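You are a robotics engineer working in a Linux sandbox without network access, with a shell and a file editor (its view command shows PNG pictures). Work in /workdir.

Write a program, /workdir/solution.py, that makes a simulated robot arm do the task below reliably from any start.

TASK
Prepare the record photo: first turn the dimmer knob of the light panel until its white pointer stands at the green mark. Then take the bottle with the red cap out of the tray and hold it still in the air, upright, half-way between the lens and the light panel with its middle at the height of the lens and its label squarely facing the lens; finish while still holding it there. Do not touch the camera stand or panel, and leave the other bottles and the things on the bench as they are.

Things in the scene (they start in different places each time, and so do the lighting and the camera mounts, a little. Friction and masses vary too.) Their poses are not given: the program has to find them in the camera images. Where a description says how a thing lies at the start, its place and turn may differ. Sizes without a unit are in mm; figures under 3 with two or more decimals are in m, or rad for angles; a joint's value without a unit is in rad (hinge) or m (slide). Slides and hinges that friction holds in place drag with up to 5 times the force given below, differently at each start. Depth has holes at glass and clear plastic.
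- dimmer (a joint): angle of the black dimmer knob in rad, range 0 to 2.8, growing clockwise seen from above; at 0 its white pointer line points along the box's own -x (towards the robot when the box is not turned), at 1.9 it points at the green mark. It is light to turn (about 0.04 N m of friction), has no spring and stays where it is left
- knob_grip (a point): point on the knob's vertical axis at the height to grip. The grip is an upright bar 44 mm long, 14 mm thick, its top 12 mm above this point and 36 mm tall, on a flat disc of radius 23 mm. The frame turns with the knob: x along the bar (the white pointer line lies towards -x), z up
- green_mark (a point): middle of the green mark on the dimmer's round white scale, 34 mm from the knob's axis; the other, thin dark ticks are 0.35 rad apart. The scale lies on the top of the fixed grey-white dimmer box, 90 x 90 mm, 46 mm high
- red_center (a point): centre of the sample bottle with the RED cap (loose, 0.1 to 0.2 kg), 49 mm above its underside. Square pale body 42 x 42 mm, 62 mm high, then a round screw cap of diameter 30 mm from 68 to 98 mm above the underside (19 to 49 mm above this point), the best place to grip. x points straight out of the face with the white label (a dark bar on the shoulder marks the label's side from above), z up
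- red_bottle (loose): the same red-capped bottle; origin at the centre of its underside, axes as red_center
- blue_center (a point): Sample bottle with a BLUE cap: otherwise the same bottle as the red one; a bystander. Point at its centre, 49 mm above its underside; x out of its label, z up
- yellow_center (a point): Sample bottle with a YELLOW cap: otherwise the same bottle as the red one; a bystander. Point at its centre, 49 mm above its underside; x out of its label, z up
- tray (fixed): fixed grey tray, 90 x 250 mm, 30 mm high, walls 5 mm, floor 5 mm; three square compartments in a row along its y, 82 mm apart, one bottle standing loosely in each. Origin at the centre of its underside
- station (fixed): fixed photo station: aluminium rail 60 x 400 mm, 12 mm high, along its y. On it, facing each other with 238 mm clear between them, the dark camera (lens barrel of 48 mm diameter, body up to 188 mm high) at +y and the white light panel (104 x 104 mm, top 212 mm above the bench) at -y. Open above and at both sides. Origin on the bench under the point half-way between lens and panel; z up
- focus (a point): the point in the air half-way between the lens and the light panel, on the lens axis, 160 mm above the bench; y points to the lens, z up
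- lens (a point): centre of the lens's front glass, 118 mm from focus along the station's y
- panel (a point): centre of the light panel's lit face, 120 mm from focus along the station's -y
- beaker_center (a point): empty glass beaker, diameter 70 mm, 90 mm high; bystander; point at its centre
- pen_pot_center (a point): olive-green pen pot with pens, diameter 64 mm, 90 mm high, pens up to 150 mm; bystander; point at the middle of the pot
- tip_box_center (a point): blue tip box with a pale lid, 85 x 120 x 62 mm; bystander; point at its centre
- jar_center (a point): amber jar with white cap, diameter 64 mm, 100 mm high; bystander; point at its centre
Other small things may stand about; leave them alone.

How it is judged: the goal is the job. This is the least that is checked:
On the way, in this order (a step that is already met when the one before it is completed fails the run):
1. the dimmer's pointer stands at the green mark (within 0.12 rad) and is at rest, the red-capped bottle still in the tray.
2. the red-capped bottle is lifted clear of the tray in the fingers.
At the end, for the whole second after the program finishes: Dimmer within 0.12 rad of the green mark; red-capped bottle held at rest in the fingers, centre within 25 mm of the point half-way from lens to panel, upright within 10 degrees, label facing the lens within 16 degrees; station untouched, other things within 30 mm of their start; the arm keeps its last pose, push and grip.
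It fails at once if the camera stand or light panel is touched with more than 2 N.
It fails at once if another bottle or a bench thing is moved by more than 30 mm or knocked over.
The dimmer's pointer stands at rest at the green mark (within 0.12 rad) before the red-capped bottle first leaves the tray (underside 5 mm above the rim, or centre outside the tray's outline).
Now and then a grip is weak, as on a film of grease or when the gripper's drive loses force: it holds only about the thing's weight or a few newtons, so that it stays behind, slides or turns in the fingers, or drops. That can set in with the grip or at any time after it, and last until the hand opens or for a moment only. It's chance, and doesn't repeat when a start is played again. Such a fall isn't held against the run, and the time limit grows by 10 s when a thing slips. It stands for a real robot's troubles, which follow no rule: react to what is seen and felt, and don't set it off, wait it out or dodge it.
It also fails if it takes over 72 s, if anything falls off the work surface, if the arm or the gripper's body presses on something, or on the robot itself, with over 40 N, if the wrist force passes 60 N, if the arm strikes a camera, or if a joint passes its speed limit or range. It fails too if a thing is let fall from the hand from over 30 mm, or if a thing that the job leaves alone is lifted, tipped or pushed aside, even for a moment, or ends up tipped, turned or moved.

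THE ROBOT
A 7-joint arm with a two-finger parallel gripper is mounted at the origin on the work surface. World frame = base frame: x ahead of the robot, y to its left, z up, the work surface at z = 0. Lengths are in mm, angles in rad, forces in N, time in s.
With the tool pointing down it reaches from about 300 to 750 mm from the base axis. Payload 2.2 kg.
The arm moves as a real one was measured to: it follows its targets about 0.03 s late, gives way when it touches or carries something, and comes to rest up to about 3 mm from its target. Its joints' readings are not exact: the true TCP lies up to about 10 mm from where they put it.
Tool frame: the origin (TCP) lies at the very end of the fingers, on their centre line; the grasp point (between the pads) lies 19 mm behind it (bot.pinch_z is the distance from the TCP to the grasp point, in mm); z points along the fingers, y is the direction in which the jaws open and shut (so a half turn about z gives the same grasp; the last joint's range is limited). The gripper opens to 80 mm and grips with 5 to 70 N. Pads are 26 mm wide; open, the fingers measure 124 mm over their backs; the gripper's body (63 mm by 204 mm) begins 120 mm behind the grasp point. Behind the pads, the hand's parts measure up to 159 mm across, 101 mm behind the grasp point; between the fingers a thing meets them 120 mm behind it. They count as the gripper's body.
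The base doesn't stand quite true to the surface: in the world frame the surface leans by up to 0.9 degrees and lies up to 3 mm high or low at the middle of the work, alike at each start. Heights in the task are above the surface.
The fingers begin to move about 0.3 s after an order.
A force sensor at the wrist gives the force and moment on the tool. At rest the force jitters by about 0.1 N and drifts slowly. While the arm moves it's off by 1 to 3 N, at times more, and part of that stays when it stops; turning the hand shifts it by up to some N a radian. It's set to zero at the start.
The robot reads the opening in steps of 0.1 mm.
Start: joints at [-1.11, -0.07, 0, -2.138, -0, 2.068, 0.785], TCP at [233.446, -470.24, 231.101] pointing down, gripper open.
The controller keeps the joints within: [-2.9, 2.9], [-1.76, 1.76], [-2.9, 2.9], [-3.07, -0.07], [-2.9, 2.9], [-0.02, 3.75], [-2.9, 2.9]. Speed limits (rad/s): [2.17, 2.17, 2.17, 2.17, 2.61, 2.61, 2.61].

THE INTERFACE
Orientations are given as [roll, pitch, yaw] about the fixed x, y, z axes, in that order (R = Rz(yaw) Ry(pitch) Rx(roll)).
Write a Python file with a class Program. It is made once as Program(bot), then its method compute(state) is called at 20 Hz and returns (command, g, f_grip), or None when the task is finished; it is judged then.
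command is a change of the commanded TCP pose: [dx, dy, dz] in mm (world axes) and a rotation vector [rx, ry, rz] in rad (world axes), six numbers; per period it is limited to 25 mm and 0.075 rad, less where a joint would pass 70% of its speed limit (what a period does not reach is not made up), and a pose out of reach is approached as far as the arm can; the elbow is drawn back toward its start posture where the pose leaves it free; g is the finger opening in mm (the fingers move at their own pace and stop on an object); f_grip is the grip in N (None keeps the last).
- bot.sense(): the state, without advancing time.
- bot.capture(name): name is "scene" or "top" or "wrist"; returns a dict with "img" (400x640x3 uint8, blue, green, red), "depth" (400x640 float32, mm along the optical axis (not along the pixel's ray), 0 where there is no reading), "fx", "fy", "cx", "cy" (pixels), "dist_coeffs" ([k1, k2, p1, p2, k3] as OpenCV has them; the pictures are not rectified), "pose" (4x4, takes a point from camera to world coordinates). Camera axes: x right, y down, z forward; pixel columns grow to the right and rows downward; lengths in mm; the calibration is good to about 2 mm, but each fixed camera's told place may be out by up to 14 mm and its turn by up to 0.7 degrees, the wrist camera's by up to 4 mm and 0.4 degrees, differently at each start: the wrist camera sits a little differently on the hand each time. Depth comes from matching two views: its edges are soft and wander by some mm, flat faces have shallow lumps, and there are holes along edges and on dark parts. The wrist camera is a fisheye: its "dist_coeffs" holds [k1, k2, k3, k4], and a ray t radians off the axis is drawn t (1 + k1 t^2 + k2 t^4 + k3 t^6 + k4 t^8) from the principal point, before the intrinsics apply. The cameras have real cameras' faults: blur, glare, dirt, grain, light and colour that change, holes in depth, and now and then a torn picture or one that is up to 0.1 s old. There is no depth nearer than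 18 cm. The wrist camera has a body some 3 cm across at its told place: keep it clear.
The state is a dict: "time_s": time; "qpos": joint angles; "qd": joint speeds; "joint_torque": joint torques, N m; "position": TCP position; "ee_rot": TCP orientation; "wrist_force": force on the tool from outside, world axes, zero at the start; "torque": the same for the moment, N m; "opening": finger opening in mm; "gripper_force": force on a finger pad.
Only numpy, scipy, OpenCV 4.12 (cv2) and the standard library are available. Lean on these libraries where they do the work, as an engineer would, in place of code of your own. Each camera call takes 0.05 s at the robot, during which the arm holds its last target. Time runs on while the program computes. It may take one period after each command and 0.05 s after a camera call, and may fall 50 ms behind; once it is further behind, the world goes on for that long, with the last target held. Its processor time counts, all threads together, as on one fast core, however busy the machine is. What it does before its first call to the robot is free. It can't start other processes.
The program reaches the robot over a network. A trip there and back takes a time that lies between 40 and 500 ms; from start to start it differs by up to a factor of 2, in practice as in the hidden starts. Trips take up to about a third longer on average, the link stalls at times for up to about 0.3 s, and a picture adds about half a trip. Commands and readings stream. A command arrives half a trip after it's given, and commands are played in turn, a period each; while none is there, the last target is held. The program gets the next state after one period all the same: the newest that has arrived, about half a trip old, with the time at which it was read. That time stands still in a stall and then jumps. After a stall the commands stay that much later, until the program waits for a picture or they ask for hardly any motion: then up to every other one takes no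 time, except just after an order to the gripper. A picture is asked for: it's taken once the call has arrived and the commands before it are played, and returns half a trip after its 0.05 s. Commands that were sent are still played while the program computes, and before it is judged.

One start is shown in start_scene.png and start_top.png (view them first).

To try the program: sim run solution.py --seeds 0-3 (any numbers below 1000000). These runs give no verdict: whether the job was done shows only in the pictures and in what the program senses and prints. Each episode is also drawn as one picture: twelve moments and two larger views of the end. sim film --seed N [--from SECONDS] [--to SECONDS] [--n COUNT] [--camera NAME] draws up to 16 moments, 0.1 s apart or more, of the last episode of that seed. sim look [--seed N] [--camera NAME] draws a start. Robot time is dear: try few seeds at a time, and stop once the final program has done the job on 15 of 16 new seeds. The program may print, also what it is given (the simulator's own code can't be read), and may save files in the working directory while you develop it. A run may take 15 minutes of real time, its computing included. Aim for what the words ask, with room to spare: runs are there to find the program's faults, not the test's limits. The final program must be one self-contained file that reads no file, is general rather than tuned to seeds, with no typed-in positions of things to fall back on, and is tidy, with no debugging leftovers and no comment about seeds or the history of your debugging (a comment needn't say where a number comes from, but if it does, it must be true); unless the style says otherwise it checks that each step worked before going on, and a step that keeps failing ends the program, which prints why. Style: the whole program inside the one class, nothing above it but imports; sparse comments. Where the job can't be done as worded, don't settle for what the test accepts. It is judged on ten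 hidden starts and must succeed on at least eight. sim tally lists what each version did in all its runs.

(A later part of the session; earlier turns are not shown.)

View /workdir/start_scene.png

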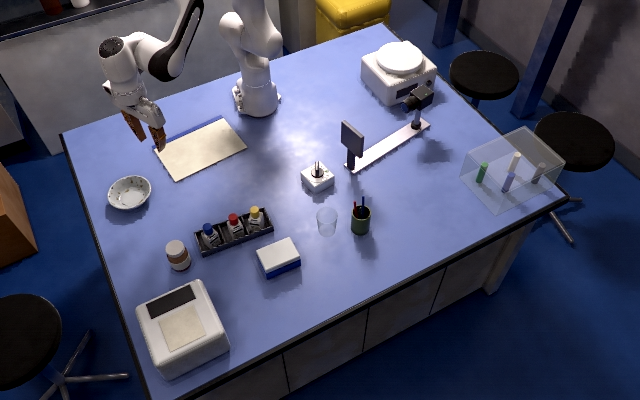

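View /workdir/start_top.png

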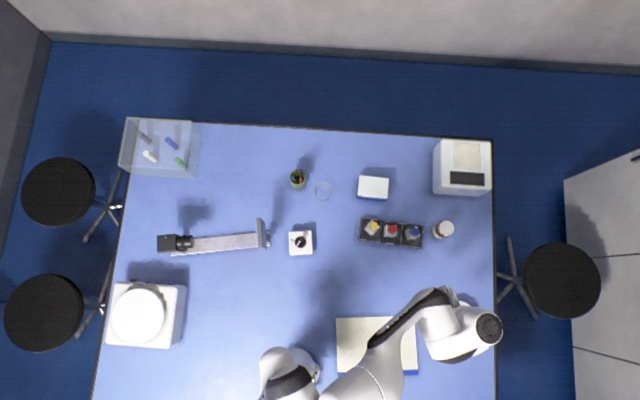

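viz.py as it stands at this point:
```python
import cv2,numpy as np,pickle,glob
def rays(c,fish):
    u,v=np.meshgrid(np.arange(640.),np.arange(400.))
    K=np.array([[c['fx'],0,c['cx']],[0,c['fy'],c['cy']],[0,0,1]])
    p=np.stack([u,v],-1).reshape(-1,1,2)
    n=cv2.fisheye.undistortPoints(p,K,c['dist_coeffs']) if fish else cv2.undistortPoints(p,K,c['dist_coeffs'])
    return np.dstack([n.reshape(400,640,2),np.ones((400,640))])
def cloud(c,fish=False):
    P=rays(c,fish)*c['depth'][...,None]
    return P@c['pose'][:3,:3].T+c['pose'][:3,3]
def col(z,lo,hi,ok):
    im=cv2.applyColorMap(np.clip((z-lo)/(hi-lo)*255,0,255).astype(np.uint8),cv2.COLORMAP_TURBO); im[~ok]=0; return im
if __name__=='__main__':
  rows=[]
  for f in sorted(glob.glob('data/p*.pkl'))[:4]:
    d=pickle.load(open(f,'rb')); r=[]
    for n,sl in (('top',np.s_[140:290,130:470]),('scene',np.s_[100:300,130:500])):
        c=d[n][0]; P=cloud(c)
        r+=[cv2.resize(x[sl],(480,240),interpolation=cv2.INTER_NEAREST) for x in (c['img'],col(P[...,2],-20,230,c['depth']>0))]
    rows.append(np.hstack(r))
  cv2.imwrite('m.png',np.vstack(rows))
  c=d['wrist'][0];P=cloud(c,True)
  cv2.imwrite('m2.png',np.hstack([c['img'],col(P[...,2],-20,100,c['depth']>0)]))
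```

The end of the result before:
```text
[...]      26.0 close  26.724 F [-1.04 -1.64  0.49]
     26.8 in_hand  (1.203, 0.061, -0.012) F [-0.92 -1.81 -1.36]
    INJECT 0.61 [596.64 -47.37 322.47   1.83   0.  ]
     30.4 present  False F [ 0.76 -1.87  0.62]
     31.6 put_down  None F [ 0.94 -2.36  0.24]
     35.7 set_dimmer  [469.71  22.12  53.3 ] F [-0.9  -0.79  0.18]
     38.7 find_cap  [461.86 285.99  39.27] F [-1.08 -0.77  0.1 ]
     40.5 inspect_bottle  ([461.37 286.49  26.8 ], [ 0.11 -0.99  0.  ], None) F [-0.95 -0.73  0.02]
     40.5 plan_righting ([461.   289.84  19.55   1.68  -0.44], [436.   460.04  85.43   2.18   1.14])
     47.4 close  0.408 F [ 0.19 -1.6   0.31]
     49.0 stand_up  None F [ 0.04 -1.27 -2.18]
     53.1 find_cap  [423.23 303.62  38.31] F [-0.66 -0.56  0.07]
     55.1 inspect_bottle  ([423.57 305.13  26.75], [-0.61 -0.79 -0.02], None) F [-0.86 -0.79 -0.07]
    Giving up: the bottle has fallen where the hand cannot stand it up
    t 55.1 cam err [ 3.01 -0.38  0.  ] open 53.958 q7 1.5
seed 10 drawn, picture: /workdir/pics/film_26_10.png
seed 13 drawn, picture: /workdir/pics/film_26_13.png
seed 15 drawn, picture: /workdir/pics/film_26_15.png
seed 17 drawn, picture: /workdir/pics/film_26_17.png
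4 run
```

```bash
cd /workdir; sim film --seed 13 --from 29.8 --to 32.8 --n 12; sim film --seed 17 --from 42 --to 50 --n 16; python3 - <<'E'
from viz import *
rows=[]
for n,ts in (('28446',37),('31131',33),('32145',35),('28707',36)):
    shots,_=pickle.load(open(f'data/r{n}.pkl','rb'))
    S=[s for s in shots if s[0]>ts]
    print([round(s[0],1) for s in S])
    rows.append(np.hstack([S[i][2]['img'] for i in (0,len(S)//2,-1)]))
cv2.imwrite('m.png',np.vstack(rows))
E
ls -t pics | head -3
```

View /workdir/m.png

```text
picture: /workdir/pics/part_0_13.png
picture: /workdir/pics/part_1_17.png
[37.5, 37.7, 39.2, 39.2, 40.7, 40.7, 42.4, 42.4, 44.8, 44.8]
[33.9, 34.1, 35.3]
[35.4, 35.7, 37.5]
[37.2, 38.7, 40.2, 40.5, 53.1, 54.9, 55.1]
part_1_17.png
part_0_13.png
film_26_17.png
```

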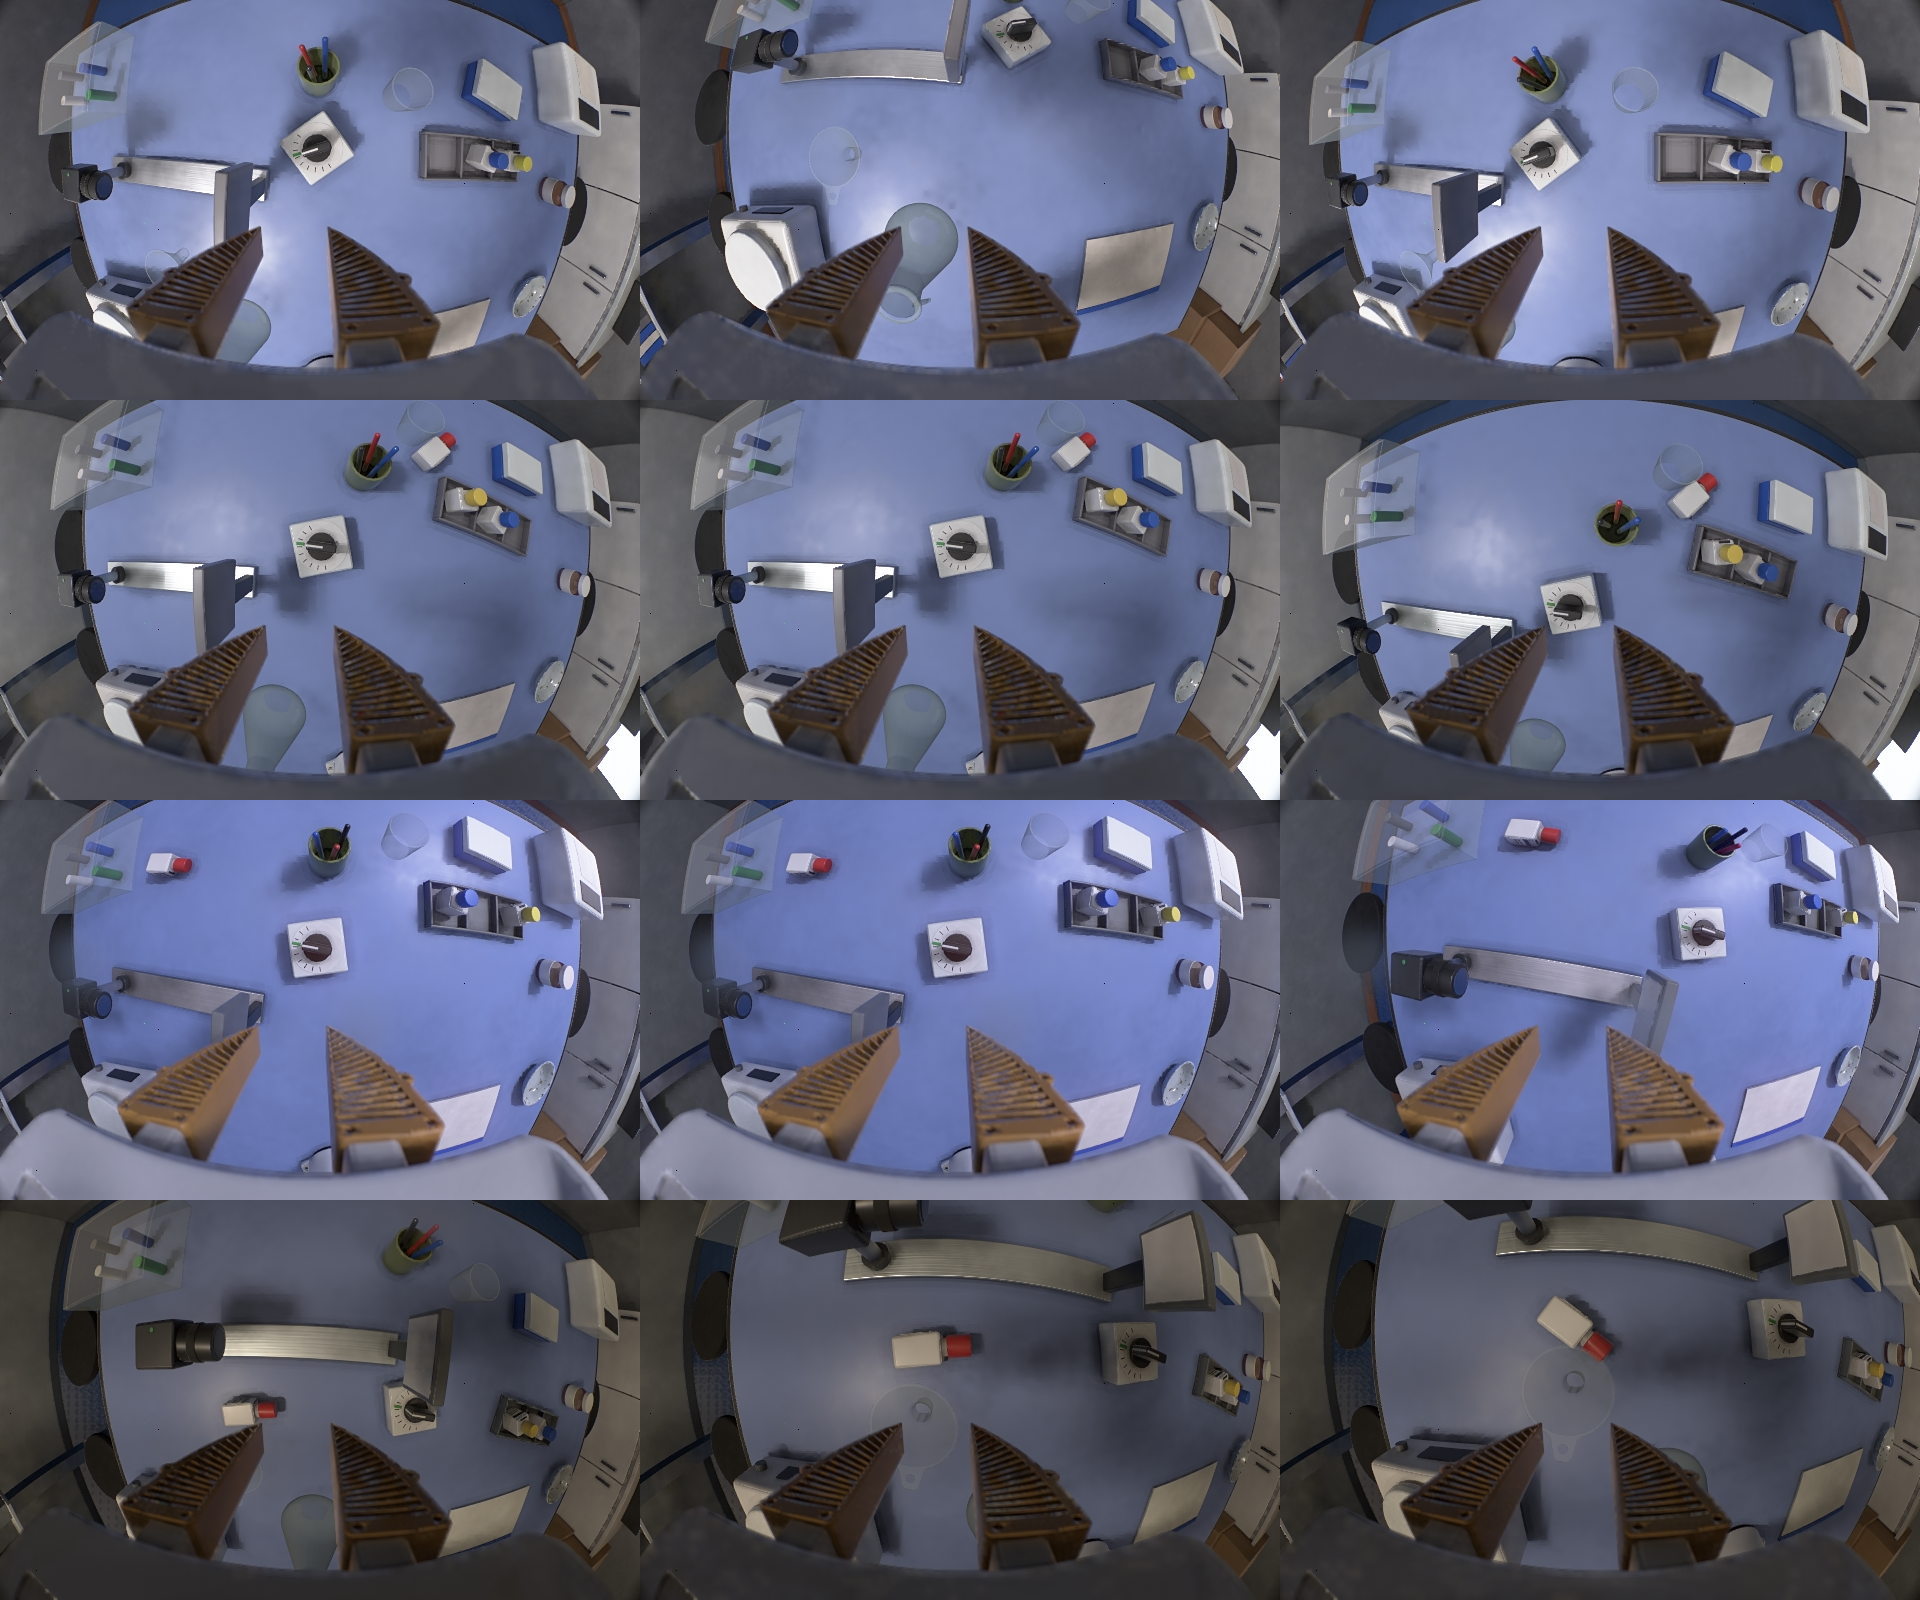

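View /workdir/pics/part_1_17.png

```bash
cd /workdir; python3 - <<'E'
import pickle,numpy as np
np.set_printoptions(precision=2,suppress=True,linewidth=170)
shots,states=pickle.load(open('data/r28707.pkl','rb'))
for st,p,o in states:
    if 44.8<st['time_s']<47.6: print(round(st['time_s'],2),p,st['position']-p[:3],o,round(st['opening'],1),round(st['gripper_force'],1),st['wrist_force'],st['qpos'])
E
```

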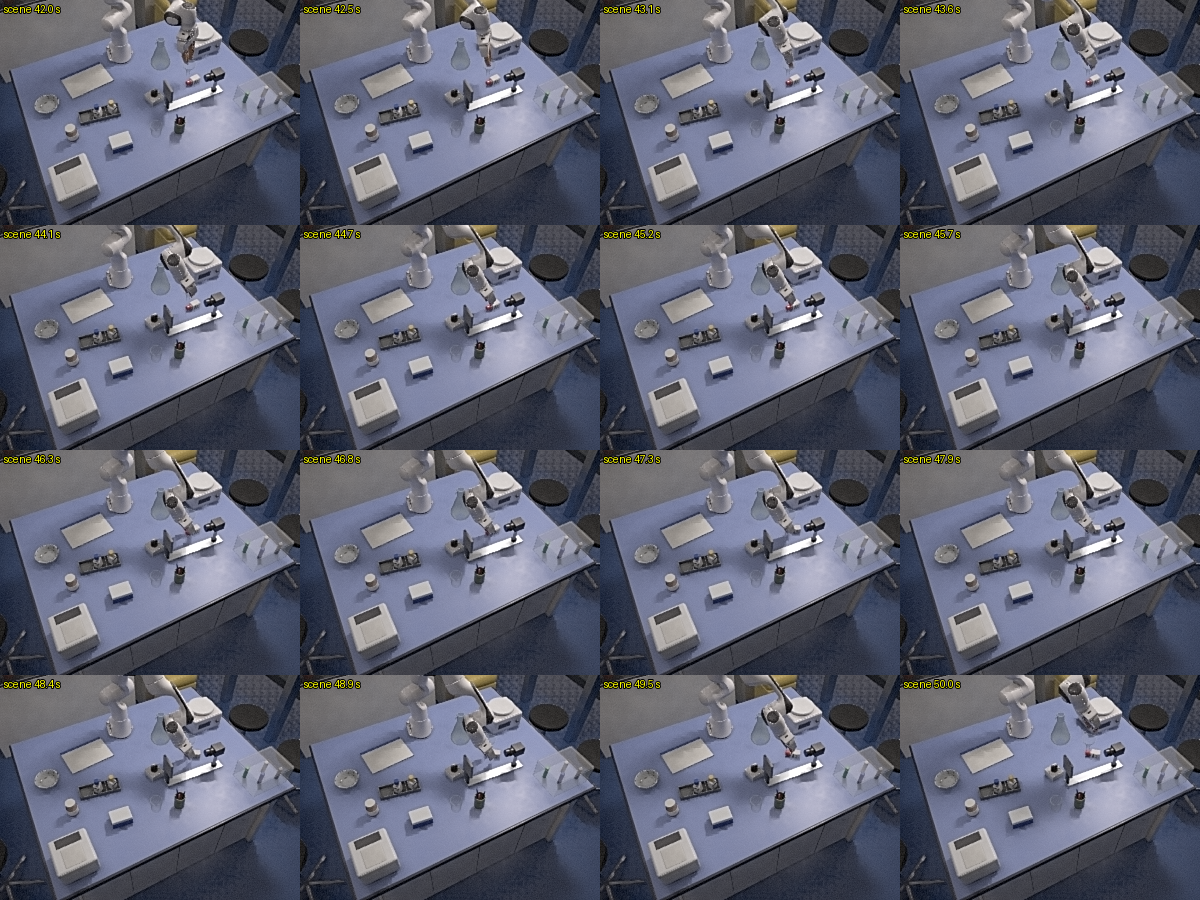

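```text
44.83 [461.   289.84  64.55   1.68  -0.44] [-0.35 -0.48  0.37] 46.0 46.0 0.0 [ 0.06 -2.09 -0.61] [ 0.52  0.19 -0.1  -2.34  0.8   2.52 -1.13]
44.88 [461.   289.84  64.09   1.68  -0.44] [-0.39 -0.52  0.81] 46.0 46.0 0.0 [ 0.07 -2.07 -0.33] [ 0.52  0.19 -0.1  -2.34  0.8   2.52 -1.13]
44.92 [461.   289.84  62.8    1.68  -0.44] [-0.44 -0.57  2.06] 46.0 46.0 0.0 [ 0.04 -2.02 -0.29] [ 0.51  0.19 -0.09 -2.34  0.8   2.52 -1.13]
44.97 [461.   289.84  60.79   1.68  -0.44] [-0.49 -0.59  4.05] 46.0 46.0 0.0 [ 0.17 -1.83 -0.25] [ 0.51  0.19 -0.09 -2.34  0.8   2.52 -1.13]
45.03 [461.   289.84  58.16   1.68  -0.44] [-0.58 -0.57  6.67] 46.0 46.0 0.0 [ 0.07 -2.09 -0.35] [ 0.5   0.19 -0.08 -2.34  0.8   2.52 -1.13]
45.06 [461.   289.84  55.04   1.68  -0.44] [-0.6  -0.57  9.77] 46.0 46.0 0.0 [ 0.23 -1.82 -0.29] [ 0.5   0.19 -0.08 -2.34  0.8   2.52 -1.13]
45.12 [461.   289.84  51.53   1.68  -0.44] [-0.57 -0.46 13.23] 46.0 46.0 0.0 [ 0.04 -1.98  0.04] [ 0.5   0.19 -0.08 -2.34  0.8   2.52 -1.13]
45.18 [461.   289.84  47.74   1.68  -0.44] [-0.66 -0.54 15.95] 46.0 46.0 0.0 [-0.16 -2.13  0.2 ] [ 0.49  0.19 -0.07 -2.34  0.79  2.52 -1.13]
45.23 [461.   289.84  43.8    1.68  -0.44] [-0.9  -0.97 17.73] 46.0 46.0 0.0 [ 0.04 -1.54  0.13] [ 0.49  0.2  -0.07 -2.34  0.79  2.52 -1.13]
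45.28 [461.   289.84  39.8    1.68  -0.44] [-1.28 -1.45 18.41] 46.0 46.0 0.0 [-0.38 -1.71 -0.45] [ 0.49  0.2  -0.06 -2.34  0.8   2.53 -1.14]
45.33 [461.   289.84  35.87   1.68  -0.44] [-1.67 -1.74 18.28] 46.0 46.0 0.0 [ 0.44 -1.95 -0.33] [ 0.48  0.21 -0.06 -2.34  0.8   2.54 -1.14]
45.38 [461.   289.84  32.11   1.68  -0.44] [-1.93 -1.92 18.41] 46.0 46.0 0.0 [-0.26 -2.76 -0.68] [ 0.48  0.22 -0.05 -2.34  0.81  2.54 -1.15]
45.42 [461.   289.84  28.64   1.68  -0.44] [-2.11 -2.07 17.53] 46.0 46.0 0.0 [-0.51 -2.43 -0.26] [ 0.47  0.23 -0.05 -2.34  0.82  2.55 -1.16]
45.48 [461.   289.84  25.58   1.68  -0.44] [-2.15 -2.05 16.44] 46.0 46.0 0.0 [ 0.01 -2.64 -0.9 ] [ 0.47  0.24 -0.04 -2.34  0.83  2.56 -1.17]
45.52 [461.   289.84  23.02   1.68  -0.44] [-1.98 -2.01 15.11] 46.0 46.0 0.0 [ 0.94 -1.69 -0.54] [ 0.46  0.25 -0.03 -2.34  0.83  2.56 -1.18]
45.58 [461.   289.84  21.09   1.68  -0.44] [-1.89 -1.89 13.29] 46.0 46.0 0.0 [ 0.39 -1.6  -0.16] [ 0.46  0.26 -0.03 -2.34  0.84  2.57 -1.19]
45.62 [461.   289.84  19.9    1.68  -0.44] [-1.81 -1.89 10.86] 46.0 46.0 0.0 [ 0.18 -1.73 -0.29] [ 0.45  0.27 -0.02 -2.34  0.85  2.57 -1.19]
45.67 [461.   289.84  19.55   1.68  -0.44] [-1.8  -1.93  7.75] 46.0 46.0 0.0 [-0.34 -2.19  0.02] [ 0.45  0.27 -0.02 -2.33  0.85  2.58 -1.2 ]
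45.73 [461.   289.84  19.55   1.68  -0.44] [-1.78 -1.99  4.67] 46.0 46.0 0.0 [-0.03 -2.17 -0.28] [ 0.45  0.28 -0.01 -2.33  0.86  2.59 -1.21]
45.77 [461.   289.84  19.55   1.68  -0.44] [-1.72 -1.94  2.21] 46.0 46.0 0.0 [ 0.39 -2.28 -0.7 ] [ 0.44  0.29 -0.01 -2.33  0.86  2.59 -1.21]
45.83 [461.   289.84  19.55   1.68  -0.44] [-1.57 -1.85  0.24] 46.0 46.0 0.0 [ 0.04 -2.22 -0.98] [ 0.44  0.29 -0.   -2.33  0.87  2.59 -1.22]
45.88 [461.   289.84  19.55   1.68  -0.44] [-1.44 -1.79 -0.45] 46.0 46.0 0.0 [ 0.14 -2.17 -0.75] [ 0.43  0.29  0.   -2.33  0.87  2.6  -1.22]
45.92 [461.   289.84  19.55   1.68  -0.44] [-1.35 -1.63 -0.54] 46.0 46.0 0.0 [-0.19 -2.06 -0.46] [ 0.43  0.3   0.01 -2.33  0.87  2.6  -1.22]
45.97 [461.   289.84  19.55   1.68  -0.44] [-1.05 -1.37 -0.28] 0.0 46.0 0.0 [ 0.09 -2.29 -0.38] [ 0.43  0.3   0.01 -2.33  0.87  2.6  -1.22]
46.02 [461.   289.84  19.55   1.68  -0.44] [-0.8  -1.08 -0.03] 0.0 46.0 0.0 [ 0.4  -2.05  0.31] [ 0.42  0.3   0.01 -2.33  0.87  2.6  -1.22]
46.08 [461.   289.84  19.55   1.68  -0.44] [-0.73 -0.95  0.08] 0.0 46.0 0.0 [ 0.18 -2.2  -0.08] [ 0.42  0.3   0.02 -2.33  0.87  2.6  -1.22]
46.13 [461.   289.84  19.55   1.68  -0.44] [-0.65 -0.77  0.17] 0.0 46.0 0.0 [ 0.01 -2.29 -0.08] [ 0.42  0.3   0.02 -2.33  0.87  2.6  -1.22]
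46.18 [461.   289.84  19.55   1.68  -0.44] [-0.59 -0.66  0.22] 0.0 46.0 0.0 [ 0.04 -2.14  0.04] [ 0.41  0.3   0.02 -2.33  0.87  2.6  -1.22]
46.23 [461.   289.84  19.55   1.68  -0.44] [-0.51 -0.51  0.3 ] 0.0 46.0 0.0 [ 0.11 -2.06  0.12] [ 0.41  0.3   0.02 -2.33  0.87  2.6  -1.22]
46.27 [461.   289.84  19.55   1.68  -0.44] [-0.46 -0.45  0.36] 0.0 46.0 0.0 [ 0.11 -2.08  0.01] [ 0.41  0.3   0.03 -2.33  0.87  2.6  -1.22]
46.33 [461.   289.84  19.55   1.68  -0.44] [-0.44 -0.39  0.39] 0.0 46.0 0.0 [ 0.12 -2.18 -0.13] [ 0.41  0.3   0.03 -2.33  0.87  2.6  -1.22]
46.38 [461.   289.84  19.55   1.68  -0.44] [-0.37 -0.37  0.46] 0.0 46.0 0.0 [ 0.31 -2.09 -0.3 ] [ 0.4   0.3   0.03 -2.33  0.87  2.6  -1.22]
46.42 [461.   289.84  19.55   1.68  -0.44] [-0.28 -0.39  0.52] 0.0 46.0 0.0 [ 0.22 -1.82 -0.1 ] [ 0.4   0.3   0.04 -2.33  0.86  2.6  -1.22]
46.48 [461.   289.84  19.55   1.68  -0.44] [-0.22 -0.39  0.56] 0.0 43.9 0.0 [ 0.07 -2.04  0.06] [ 0.4   0.3   0.04 -2.33  0.86  2.6  -1.22]
46.52 [461.   289.84  19.55   1.68  -0.44] [-0.18 -0.39  0.6 ] 0.0 39.8 0.0 [ 0.19 -1.97 -0.24] [ 0.4   0.3   0.04 -2.33  0.86  2.6  -1.22]
46.58 [461.   289.84  19.55   1.68  -0.44] [-0.15 -0.34  0.63] 0.0 35.2 0.0 [ 0.22 -2.05 -0.21] [ 0.39  0.3   0.04 -2.33  0.86  2.6  -1.22]
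46.62 [461.   289.84  19.55   1.68  -0.44] [-0.19 -0.34  0.63] 0.0 30.3 0.0 [ 0.22 -2.12 -0.1 ] [ 0.39  0.3   0.05 -2.33  0.86  2.6  -1.22]
46.67 [461.   289.84  19.55   1.68  -0.44] [-0.16 -0.32  0.64] 0.0 26.4 42.7 [ 0.01 -2.42  0.35] [ 0.39  0.3   0.05 -2.33  0.86  2.6  -1.22]
46.73 [461.   289.84  19.55   1.68  -0.44] [-0.08 -0.32  0.7 ] 0.0 26.2 50.0 [ 0.33 -2.01 -0.28] [ 0.39  0.3   0.05 -2.33  0.86  2.6  -1.22]
46.78 [461.   289.84  19.55   1.68  -0.44] [-0.09 -0.32  0.68] 0.0 26.2 50.0 [ 0.15 -1.99 -0.28] [ 0.38  0.3   0.05 -2.33  0.86  2.6  -1.21]
46.82 [461.   289.84  19.55   1.68  -0.44] [-0.01 -0.31  0.78] 0.0 22.8 30.9 [-1.33 -3.9  10.54] [ 0.38  0.3   0.06 -2.33  0.86  2.6  -1.21]
46.88 [461.   289.84  19.55   1.68  -0.44] [2.97 0.94 6.48] 0.0 13.7 14.8 [-1.02 -4.55 19.05] [ 0.38  0.29  0.06 -2.33  0.86  2.6  -1.21]
46.92 [461.   289.84  19.55   1.68  -0.44] [ 4.76  1.47 10.8 ] 0.0 6.1 2.2 [ 2.36 -2.58  7.06] [ 0.37  0.28  0.06 -2.33  0.86  2.6  -1.21]
46.98 [461.   289.84  19.55   1.68  -0.44] [3.73 0.7  9.74] 0.0 1.8 6.0 [ 1.61 -4.13 10.85] [ 0.37  0.28  0.06 -2.33  0.85  2.6  -1.21]
47.02 [461.   289.84  19.55   1.68  -0.44] [3.16 0.32 8.  ] 0.0 0.8 9.1 [ 1.13 -4.32 15.67] [ 0.37  0.28  0.06 -2.33  0.85  2.6  -1.21]
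47.08 [461.   289.84  19.55   1.68  -0.44] [3.88 0.24 7.74] 0.0 0.5 7.3 [ 2.24 -3.95 13.8 ] [ 0.37  0.28  0.07 -2.33  0.85  2.6  -1.21]
47.12 [461.   289.84  19.55   1.68  -0.44] [4.6  0.21 8.  ] 0.0 0.4 2.7 [ 3.88 -2.41  6.63] [ 0.36  0.28  0.07 -2.33  0.85  2.6  -1.21]
47.12 [461.   289.84  19.55   1.68  -0.44] [4.6  0.21 8.  ] 0.0 0.4 2.7 [ 3.88 -2.41  6.63] [ 0.36  0.28  0.07 -2.33  0.85  2.6  -1.21]
47.12 [461.   289.84  19.55   1.68  -0.44] [4.6  0.21 8.  ] 0.0 0.4 2.7 [ 3.88 -2.41  6.63] [ 0.36  0.28  0.07 -2.33  0.85  2.6  -1.21]
47.12 [461.   289.84  19.55   1.68  -0.44] [4.6  0.21 8.  ] 0.0 0.4 2.7 [ 3.88 -2.41  6.63] [ 0.36  0.28  0.07 -2.33  0.85  2.6  -1.21]
47.12 [461.   289.84  19.55   1.68  -0.44] [4.6  0.21 8.  ] 0.0 0.4 2.7 [ 3.88 -2.41  6.63] [ 0.36  0.28  0.07 -2.33  0.85  2.6  -1.21]
47.12 [461.   289.84  19.55   1.68  -0.44] [4.6  0.21 8.  ] 0.0 0.4 2.7 [ 3.88 -2.41  6.63] [ 0.36  0.28  0.07 -2.33  0.85  2.6  -1.21]
47.43 [461.   289.84  19.55   1.68  -0.44] [ 0.29 -0.85 -0.33] 54.0 0.4 0.0 [ 0.19 -1.6   0.31] [ 0.36  0.3   0.08 -2.33  0.85  2.61 -1.21]
47.48 [461.   289.84  19.55   1.68  -0.44] [ 0.63 -0.88  0.12] 54.0 0.4 0.0 [ 0.47 -1.94  0.33] [ 0.36  0.3   0.08 -2.33  0.85  2.61 -1.21]
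47.52 [461.   289.84  19.55   1.68  -0.44] [ 0.59 -0.82  0.19] 54.0 0.4 0.0 [ 0.02 -2.07 -0.83] [ 0.36  0.3   0.08 -2.33  0.85  2.61 -1.21]
47.58 [461.   289.84  19.55   1.68  -0.44] [ 0.42 -0.66  0.2 ] 54.0 0.4 0.0 [-0.02 -2.26 -0.3 ] [ 0.36  0.3   0.08 -2.33  0.85  2.61 -1.21]
```

View /workdir/pics/film_26_10.png

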